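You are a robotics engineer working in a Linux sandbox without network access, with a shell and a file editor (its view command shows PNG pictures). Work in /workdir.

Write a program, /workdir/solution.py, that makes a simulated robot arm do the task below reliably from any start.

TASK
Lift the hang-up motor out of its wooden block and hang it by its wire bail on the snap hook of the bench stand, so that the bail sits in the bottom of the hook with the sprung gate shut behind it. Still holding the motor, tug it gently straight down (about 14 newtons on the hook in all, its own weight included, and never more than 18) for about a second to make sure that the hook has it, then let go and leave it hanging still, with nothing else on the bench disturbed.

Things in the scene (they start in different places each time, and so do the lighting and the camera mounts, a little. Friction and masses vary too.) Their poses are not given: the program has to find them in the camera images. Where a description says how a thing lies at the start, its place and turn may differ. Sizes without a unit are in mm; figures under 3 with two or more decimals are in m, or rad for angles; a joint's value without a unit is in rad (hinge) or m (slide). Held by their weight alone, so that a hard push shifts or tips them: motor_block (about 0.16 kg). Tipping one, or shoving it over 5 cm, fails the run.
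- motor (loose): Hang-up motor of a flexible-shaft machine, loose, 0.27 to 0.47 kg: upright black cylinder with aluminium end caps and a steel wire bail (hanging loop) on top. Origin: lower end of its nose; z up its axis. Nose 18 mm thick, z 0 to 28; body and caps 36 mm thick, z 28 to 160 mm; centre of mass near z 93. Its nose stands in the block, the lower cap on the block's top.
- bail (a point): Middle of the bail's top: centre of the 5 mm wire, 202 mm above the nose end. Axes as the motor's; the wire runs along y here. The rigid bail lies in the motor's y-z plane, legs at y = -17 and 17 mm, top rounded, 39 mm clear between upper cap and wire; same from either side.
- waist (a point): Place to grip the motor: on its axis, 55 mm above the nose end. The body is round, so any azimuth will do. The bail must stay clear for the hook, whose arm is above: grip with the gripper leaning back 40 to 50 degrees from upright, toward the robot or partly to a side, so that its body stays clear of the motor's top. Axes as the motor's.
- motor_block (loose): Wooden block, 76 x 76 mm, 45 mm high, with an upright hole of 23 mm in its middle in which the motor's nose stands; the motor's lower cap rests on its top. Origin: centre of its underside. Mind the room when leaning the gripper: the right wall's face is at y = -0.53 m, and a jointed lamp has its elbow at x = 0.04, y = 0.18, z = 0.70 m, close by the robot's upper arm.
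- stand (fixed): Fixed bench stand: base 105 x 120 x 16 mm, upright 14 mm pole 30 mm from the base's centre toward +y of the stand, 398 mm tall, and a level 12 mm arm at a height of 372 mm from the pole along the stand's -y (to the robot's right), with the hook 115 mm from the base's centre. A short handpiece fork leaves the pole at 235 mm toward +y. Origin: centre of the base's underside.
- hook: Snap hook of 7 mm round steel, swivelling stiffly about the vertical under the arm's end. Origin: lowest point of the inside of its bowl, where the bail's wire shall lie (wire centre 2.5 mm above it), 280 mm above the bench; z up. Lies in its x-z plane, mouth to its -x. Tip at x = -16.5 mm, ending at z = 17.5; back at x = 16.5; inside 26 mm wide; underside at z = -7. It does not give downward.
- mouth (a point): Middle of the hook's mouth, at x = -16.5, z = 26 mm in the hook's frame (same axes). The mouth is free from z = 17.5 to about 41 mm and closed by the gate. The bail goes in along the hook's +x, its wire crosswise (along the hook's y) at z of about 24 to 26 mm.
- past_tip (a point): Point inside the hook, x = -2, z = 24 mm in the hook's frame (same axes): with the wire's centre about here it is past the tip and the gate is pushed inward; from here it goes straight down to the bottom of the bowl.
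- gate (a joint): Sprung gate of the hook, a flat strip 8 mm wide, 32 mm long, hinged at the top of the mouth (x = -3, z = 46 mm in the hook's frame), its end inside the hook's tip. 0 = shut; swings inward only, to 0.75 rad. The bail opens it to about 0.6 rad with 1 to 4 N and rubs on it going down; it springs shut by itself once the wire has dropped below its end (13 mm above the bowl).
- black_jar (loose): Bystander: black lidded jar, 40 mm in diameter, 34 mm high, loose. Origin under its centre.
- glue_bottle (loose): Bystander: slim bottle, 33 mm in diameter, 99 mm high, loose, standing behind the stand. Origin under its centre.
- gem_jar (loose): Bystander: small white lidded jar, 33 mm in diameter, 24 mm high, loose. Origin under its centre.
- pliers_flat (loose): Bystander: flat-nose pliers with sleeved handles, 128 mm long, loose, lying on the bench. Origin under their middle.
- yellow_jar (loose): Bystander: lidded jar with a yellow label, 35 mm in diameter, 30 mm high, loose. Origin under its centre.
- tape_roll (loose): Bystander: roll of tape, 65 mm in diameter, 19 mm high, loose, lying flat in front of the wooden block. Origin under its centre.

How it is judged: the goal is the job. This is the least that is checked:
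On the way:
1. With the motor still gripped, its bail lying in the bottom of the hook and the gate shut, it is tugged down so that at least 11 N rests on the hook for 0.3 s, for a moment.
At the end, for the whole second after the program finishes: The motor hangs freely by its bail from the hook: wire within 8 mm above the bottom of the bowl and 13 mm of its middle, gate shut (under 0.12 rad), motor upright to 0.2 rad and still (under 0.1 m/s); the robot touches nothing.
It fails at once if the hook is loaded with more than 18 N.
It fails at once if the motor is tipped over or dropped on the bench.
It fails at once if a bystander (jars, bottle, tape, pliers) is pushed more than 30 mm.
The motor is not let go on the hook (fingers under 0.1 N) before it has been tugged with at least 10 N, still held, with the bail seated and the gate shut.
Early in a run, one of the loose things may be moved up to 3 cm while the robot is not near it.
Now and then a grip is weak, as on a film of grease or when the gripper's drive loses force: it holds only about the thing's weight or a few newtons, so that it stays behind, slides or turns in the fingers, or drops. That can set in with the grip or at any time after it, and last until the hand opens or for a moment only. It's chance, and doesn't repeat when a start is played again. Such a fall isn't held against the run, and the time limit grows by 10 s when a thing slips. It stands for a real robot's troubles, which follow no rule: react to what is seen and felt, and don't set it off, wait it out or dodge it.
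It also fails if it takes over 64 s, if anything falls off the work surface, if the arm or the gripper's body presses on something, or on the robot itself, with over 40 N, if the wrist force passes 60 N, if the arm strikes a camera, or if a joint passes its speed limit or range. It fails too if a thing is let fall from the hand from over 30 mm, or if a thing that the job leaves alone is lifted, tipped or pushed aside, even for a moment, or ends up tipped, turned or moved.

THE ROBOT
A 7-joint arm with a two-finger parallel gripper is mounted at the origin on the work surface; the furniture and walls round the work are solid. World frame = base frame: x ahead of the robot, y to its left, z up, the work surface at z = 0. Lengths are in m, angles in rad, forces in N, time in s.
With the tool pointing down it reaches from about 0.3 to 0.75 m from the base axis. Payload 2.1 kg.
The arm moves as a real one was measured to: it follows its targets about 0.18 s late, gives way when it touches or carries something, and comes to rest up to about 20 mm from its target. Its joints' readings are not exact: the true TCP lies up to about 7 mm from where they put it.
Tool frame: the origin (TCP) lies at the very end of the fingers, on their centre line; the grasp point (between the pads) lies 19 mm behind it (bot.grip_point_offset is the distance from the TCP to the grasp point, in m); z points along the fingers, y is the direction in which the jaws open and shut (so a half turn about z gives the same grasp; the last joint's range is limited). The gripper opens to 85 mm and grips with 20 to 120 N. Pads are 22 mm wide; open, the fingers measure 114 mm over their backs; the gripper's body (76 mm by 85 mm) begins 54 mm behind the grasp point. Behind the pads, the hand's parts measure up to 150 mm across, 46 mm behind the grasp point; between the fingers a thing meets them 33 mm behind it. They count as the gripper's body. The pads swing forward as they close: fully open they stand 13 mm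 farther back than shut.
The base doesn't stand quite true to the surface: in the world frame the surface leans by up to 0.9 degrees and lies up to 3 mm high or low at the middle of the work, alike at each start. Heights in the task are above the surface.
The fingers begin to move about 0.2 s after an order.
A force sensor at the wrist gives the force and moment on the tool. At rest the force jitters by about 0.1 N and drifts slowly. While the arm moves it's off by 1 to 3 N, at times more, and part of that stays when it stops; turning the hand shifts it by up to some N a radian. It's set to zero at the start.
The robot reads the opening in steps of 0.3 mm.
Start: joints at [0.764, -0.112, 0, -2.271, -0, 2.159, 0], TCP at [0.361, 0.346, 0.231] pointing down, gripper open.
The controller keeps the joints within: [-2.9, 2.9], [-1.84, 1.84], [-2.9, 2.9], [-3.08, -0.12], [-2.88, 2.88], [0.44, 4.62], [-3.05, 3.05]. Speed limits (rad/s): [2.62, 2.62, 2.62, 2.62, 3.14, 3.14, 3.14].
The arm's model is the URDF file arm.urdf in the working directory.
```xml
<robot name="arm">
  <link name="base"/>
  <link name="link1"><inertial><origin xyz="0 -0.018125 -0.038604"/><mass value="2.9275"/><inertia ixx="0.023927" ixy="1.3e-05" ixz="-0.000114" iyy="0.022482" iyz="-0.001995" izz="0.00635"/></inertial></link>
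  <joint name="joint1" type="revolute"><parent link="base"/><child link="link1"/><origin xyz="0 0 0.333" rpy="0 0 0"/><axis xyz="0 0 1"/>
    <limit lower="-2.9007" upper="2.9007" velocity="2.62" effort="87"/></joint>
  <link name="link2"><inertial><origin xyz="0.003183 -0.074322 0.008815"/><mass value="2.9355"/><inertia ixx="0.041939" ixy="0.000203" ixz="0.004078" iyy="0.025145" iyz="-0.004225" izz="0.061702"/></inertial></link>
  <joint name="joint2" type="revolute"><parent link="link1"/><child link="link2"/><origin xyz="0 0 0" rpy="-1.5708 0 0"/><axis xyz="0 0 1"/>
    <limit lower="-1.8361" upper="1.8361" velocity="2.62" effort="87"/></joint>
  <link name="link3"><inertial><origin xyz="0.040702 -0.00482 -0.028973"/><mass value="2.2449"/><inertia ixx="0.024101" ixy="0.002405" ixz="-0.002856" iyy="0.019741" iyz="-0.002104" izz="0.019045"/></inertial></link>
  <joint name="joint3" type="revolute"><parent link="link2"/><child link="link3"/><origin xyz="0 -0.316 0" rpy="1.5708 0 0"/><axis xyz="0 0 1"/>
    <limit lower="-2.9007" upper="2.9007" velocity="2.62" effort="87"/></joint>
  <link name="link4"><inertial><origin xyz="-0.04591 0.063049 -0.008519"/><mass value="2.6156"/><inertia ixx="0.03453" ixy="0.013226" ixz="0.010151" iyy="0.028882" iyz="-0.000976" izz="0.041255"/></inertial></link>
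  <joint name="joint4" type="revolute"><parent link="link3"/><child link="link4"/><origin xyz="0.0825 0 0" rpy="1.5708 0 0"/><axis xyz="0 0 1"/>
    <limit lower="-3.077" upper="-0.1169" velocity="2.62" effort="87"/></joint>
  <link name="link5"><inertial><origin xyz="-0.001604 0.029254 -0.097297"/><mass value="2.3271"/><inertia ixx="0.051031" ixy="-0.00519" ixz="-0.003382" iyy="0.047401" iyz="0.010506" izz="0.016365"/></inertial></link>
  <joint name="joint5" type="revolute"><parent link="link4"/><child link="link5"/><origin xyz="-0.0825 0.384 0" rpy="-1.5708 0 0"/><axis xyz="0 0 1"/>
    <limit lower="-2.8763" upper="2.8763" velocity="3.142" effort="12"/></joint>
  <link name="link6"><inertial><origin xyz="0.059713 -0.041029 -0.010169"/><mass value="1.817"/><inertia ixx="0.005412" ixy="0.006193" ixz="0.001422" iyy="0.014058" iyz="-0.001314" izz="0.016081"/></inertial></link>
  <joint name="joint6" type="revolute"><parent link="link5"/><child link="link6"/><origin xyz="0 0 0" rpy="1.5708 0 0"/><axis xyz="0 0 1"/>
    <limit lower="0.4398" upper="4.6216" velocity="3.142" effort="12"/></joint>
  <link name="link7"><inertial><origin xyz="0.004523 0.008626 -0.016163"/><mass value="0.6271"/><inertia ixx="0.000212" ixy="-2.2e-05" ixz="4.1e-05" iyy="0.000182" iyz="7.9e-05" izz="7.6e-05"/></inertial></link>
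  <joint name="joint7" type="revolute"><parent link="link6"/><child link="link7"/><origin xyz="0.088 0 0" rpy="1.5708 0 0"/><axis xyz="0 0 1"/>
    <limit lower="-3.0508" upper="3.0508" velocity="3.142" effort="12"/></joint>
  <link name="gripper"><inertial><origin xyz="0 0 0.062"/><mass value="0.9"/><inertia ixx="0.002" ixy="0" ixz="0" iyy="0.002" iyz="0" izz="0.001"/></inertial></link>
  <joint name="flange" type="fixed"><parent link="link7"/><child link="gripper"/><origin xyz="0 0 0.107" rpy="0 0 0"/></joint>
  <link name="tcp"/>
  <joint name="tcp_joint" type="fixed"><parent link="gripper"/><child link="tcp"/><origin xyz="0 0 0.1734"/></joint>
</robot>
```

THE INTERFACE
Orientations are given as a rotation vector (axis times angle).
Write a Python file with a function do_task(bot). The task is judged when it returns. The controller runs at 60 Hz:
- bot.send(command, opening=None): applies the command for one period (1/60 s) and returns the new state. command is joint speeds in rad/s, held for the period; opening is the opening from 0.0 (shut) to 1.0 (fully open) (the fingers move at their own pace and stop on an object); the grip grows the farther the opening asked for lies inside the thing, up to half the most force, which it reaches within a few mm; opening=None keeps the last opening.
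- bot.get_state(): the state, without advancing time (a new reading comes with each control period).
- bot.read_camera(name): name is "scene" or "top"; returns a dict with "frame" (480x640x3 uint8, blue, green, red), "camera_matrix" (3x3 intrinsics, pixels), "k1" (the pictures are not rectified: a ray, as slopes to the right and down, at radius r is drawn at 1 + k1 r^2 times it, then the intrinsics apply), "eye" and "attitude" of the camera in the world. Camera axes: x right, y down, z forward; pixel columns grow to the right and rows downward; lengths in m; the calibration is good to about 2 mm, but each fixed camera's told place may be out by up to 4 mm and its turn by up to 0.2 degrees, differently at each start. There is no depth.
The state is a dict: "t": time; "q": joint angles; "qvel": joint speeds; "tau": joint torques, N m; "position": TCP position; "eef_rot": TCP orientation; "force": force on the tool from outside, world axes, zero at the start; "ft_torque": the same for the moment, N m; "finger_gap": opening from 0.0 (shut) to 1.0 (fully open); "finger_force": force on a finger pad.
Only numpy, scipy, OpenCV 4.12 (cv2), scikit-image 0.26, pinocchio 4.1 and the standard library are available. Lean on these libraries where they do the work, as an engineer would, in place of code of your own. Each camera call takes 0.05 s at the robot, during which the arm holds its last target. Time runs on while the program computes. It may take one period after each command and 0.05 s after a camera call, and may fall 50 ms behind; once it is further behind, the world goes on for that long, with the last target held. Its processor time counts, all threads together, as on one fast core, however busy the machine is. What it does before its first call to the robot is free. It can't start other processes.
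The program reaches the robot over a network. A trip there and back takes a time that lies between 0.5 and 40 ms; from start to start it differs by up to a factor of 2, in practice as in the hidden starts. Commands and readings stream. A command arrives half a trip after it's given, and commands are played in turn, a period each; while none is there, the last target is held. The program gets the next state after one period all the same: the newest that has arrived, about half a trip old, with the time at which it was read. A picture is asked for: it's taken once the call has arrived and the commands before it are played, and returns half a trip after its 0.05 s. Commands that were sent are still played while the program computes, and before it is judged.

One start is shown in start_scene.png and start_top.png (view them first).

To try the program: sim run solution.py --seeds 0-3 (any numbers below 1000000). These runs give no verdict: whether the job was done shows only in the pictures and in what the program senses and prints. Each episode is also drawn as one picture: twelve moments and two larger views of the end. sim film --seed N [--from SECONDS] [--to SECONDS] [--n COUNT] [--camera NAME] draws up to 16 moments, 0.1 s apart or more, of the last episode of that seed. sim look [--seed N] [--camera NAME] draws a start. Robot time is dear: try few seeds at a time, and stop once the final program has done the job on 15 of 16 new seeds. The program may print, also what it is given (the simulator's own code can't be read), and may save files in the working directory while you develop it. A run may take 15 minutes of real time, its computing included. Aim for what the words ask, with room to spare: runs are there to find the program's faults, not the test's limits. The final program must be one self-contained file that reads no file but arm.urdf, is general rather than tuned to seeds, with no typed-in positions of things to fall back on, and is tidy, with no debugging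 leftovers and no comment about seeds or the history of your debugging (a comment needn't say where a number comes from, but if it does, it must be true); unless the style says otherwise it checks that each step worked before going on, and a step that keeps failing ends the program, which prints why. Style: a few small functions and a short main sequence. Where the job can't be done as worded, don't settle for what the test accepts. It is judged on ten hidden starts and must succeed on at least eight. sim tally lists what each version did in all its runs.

View /workdir/start_scene.png

View /workdir/start_top.png

```bash
cd /workdir; ls -la; sim --help; sim run --help; sim look --help; sim film --help; nproc; python -V
```

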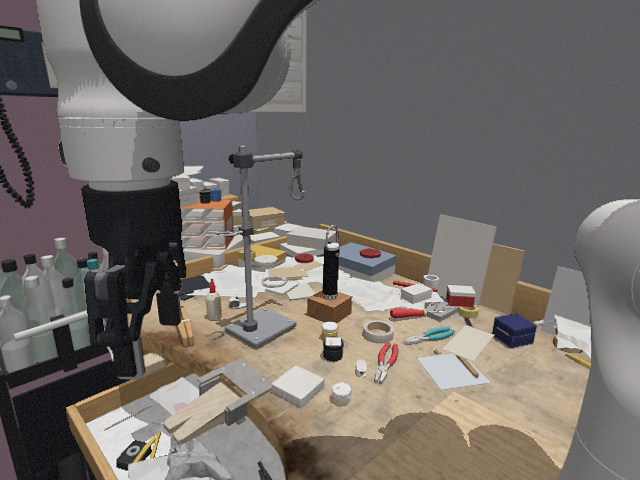

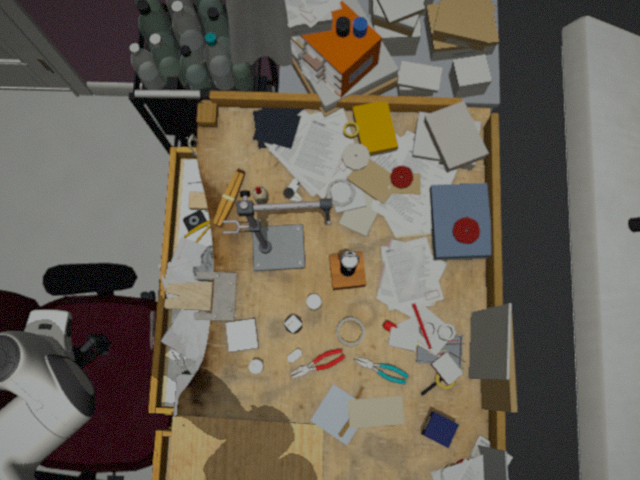

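```text
total 1028
drwxr-xr-x  3 agent agent   4096 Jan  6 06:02 .
drwxr-xr-x 23 root  root    4096 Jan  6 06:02 ..
-rw-r--r--  1 agent agent   3548 Jan  1  1970 arm.urdf
drwxr-xr-x  2 agent agent   4096 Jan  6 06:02 pics
-rw-r--r--  1 agent agent 517918 Jan  1  1970 start_scene.png
-rw-r--r--  1 agent agent 512945 Jan  1  1970 start_top.png
usage: sim [-h] {run,look,film,tally} ...

positional arguments:
  {run,look,film,tally}

options:
  -h, --help            show this help message and exit
usage: sim run [-h] [--seeds SEEDS] [--film] program

positional arguments:
  program

options:
  -h, --help     show this help message and exit
  --seeds SEEDS
  --film
usage: sim look [-h] [--seed SEED] [--camera CAMERA]

options:
  -h, --help       show this help message and exit
  --seed SEED
  --camera CAMERA
usage: sim film [-h] [--seed SEED] [--from START] [--to STOP] [--n N]
                [--camera CAMERA]

options:
  -h, --help       show this help message and exit
  --seed SEED
  --from START
  --to STOP
  --n N
  --camera CAMERA
4
Python 3.13.15
```

```bash
cd /workdir; mkdir -p d; cat > grab.py <<'E'
import numpy as np, pickle, time, os
def do_task(bot):
    out={'s':bot.get_state()}
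    for n in ('scene','top'):
        out[n]=[bot.read_camera(n) for _ in range(4)]
    print({k:v for k,v in out['scene'][0].items() if k!='frame'})
    print({k:v for k,v in out['top'][0].items() if k!='frame'})
    print(out['s'], [a for a in dir(bot) if not a.startswith('_')])
    i=0
    while os.path.exists(f'd/g{i}.pkl'): i+=1
    pickle.dump(out,open(f'd/g{i}.pkl','wb'))
    print('saved',i)
E
time sim run grab.py --seeds 0-3; ls d pics
```

```text
seed 0: ran (1.86 s, 0.1 s of it while the program computed)
  peaks (forces smoothed over 0.04 s; joint_speed as a share of its limit): {'wrist_N': 0.05, 'joint_speed': 0.0}
  printed:
    {'camera_matrix': array([[403.48053559,   0.        , 321.25727256],
           [  0.        , 403.48053559, 241.4393956 ],
           [  0.        ,   0.        ,   1.        ]]), 'k1': 0.023308037946818815, 'eye': array([-0.00997723,  0.44958516,  0.4694245 ]), 'attitude': array([-0.83078675,  2.06856679, -1.46740396])}
    {'camera_matrix': array([[658.03637444,   0.        , 332.05683912],
           [  0.        , 658.03637444, 245.78913806],
           [  0.        ,   0.        ,   1.        ]]), 'k1': -0.01425330885011694, 'eye': array([ 0.37530007, -0.09871566,  1.49133443]), 'attitude': array([-2.13139452,  2.1234803 , -0.18420416])}
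    {'t': 0.0, 'q': array([ 7.63994603e-01, -1.07674838e-01,  1.14098061e-05, -2.27042919e+00,
           -6.86889252e-08,  2.15908515e+00,  1.03005998e-05]), 'qvel': array([-1.72758085e-03, -1.05928579e-03, -1.85338996e-03, -1.03487367e-04,
            6.52613167e-04,  3.08327878e-03, -5.40924601e-06]), 'tau': array([-1.33004017e-01, -2.73829244e+01, -2.32540105e-01,  2.31165954e+01,
            6.58842713e-01,  2.46906370e+00,  1.62828767e-03]), 'position': array([0.36083996, 0.34572252, 0.22951057]), 'eef_rot': array([ 2.91387758,  1.17059534, -0.00534502]), 'force': array([0., 0., 0.]), 'ft_torque': array([-0.00239961, -0.00155216, -0.00360939]), 'finger_force': 0.0, 'finger_gap': 1.0002927400468384} ['MotionError', 'get_state', 'grip_point_offset', 'read_camera', 'send']
    saved 0
seed 1: ran (1.79 s)
  peaks (forces smoothed over 0.04 s; joint_speed as a share of its limit): {'wrist_N': 0.05, 'joint_speed': 0.0}
  printed:
    {'camera_matrix': array([[403.48053559,   0.        , 321.25727256],
           [  0.        , 403.48053559, 241.4393956 ],
           [  0.        ,   0.        ,   1.        ]]), 'k1': 0.023308037946818815, 'eye': array([0.00533166, 0.46735886, 0.47410252]), 'attitude': array([-0.88844677,  2.04846514, -1.45598222])}
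    {'camera_matrix': array([[658.03637444,   0.        , 332.05683912],
           [  0.        , 658.03637444, 245.78913806],
           [  0.        ,   0.        ,   1.        ]]), 'k1': -0.01425330885011694, 'eye': array([ 0.37754794, -0.11014419,  1.48837069]), 'attitude': array([-2.12217613,  2.16338086, -0.16365285])}
    {'t': 0.0, 'q': array([ 7.64001172e-01, -1.07668818e-01,  2.24840909e-06, -2.27043572e+00,
            1.78704228e-06,  2.15910253e+00, -2.68399427e-06]), 'qvel': array([-0.00145677, -0.00037151,  0.00167993,  0.00149865,  0.00088508,
            0.00167753,  0.00052517]), 'tau': array([-1.31452642e-01, -2.73713807e+01, -2.26990624e-01,  2.31303369e+01,
            6.69125700e-01,  2.47349729e+00,  1.44754428e-03]), 'position': array([0.36084159, 0.34572293, 0.22950612]), 'eef_rot': array([ 2.91387594,  1.17061061, -0.00533951]), 'force': array([0., 0., 0.]), 'ft_torque': array([ 0.00356178, -0.0081492 ,  0.00241102]), 'finger_force': 0.0, 'finger_gap': 1.0002927400468384} ['MotionError', 'get_state', 'grip_point_offset', 'read_camera', 'send']
    saved 2
seed 2: ran (1.89 s, 0.11 s of it while the program computed)
  peaks (forces smoothed over 0.04 s; joint_speed as a share of its limit): {'wrist_N': 0.05, 'joint_speed': 0.0}
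  printed:
    {'camera_matrix': array([[403.48053559,   0.        , 321.25727256],
           [  0.        , 403.48053559, 241.4393956 ],
           [  0.        ,   0.        ,   1.        ]]), 'k1': 0.023308037946818815, 'eye': array([-0.0139944 ,  0.44761225,  0.47999092]), 'attitude': array([-0.88432766,  2.0645525 , -1.46362822])}
    {'camera_matrix': array([[658.03637444,   0.        , 332.05683912],
           [  0.        , 658.03637444, 245.78913806],
           [  0.        ,   0.        ,   1.        ]]), 'k1': -0.01425330885011694, 'eye': array([ 0.36208394, -0.1168671 ,  1.51497661]), 'attitude': array([-2.09538383,  2.15892876, -0.17075262])}
    {'t': 0.0, 'q': array([ 7.64010014e-01, -1.07668593e-01,  6.47348218e-06, -2.27042980e+00,
           -5.36013952e-06,  2.15910780e+00,  1.69401494e-06]), 'qvel': array([ 1.27884489e-03,  3.67400595e-04,  7.90222677e-04, -1.45362734e-03,
            6.56464277e-04,  7.32575828e-04, -4.73030683e-05]), 'tau': array([-1.33212270e-01, -2.73819765e+01, -2.44243606e-01,  2.31164695e+01,
            6.62005235e-01,  2.46984715e+00, -1.08580556e-02]), 'position': array([0.3608409 , 0.34572941, 0.22950914]), 'eef_rot': array([ 2.91386684,  1.17062834, -0.00531976]), 'force': array([0., 0., 0.]), 'ft_torque': array([ 0.00089702,  0.00467983, -0.00254881]), 'finger_force': 0.0, 'finger_gap': 1.0002927400468384} ['MotionError', 'get_state', 'grip_point_offset', 'read_camera', 'send']
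    saved 3
seed 3: ran (1.88 s, 0.07 s of it while the program computed)
  peaks (forces smoothed over 0.04 s; joint_speed as a share of its limit): {'wrist_N': 0.05, 'joint_speed': 0.0}
  printed:
    {'camera_matrix': array([[403.48053559,   0.        , 321.25727256],
           [  0.        , 403.48053559, 241.4393956 ],
           [  0.        ,   0.        ,   1.        ]]), 'k1': 0.023308037946818815, 'eye': array([-0.00508948,  0.45881257,  0.48416955]), 'attitude': array([-0.91356751,  2.04507335, -1.47785775])}
    {'camera_matrix': array([[658.03637444,   0.        , 332.05683912],
           [  0.        , 658.03637444, 245.78913806],
           [  0.        ,   0.        ,   1.        ]]), 'k1': -0.01425330885011694, 'eye': array([ 0.37756392, -0.11739059,  1.51030221]), 'attitude': array([-2.11946746,  2.14799262, -0.15846755])}
    {'t': 0.0, 'q': array([ 7.64003643e-01, -1.07669775e-01, -8.78414062e-08, -2.27043054e+00,
            1.06285501e-05,  2.15909907e+00,  3.76548504e-06]), 'qvel': array([ 0.00031215,  0.00073291, -0.0006851 , -0.00102243, -0.00024078,
           -0.00085505, -0.00028881]), 'tau': array([-1.21492400e-01, -2.73770469e+01, -2.38216764e-01,  2.31059272e+01,
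            6.61705119e-01,  2.47654741e+00,  3.85676510e-03]), 'position': array([0.36084135, 0.34572511, 0.22950863]), 'eef_rot': array([ 2.91388996,  1.17059726, -0.00534006]), 'force': array([0., 0., 0.]), 'ft_torque': array([-0.00237052, -0.00329545, -0.00503932]), 'finger_force': 0.0, 'finger_gap': 1.0002927400468384} ['MotionError', 'get_state', 'grip_point_offset', 'read_camera', 'send']
    saved 1
4 run
d:
g0.pkl
g1.pkl
g2.pkl
g3.pkl

pics:

real	0m54.843s
user	0m0.035s
sys	0m0.007s
```

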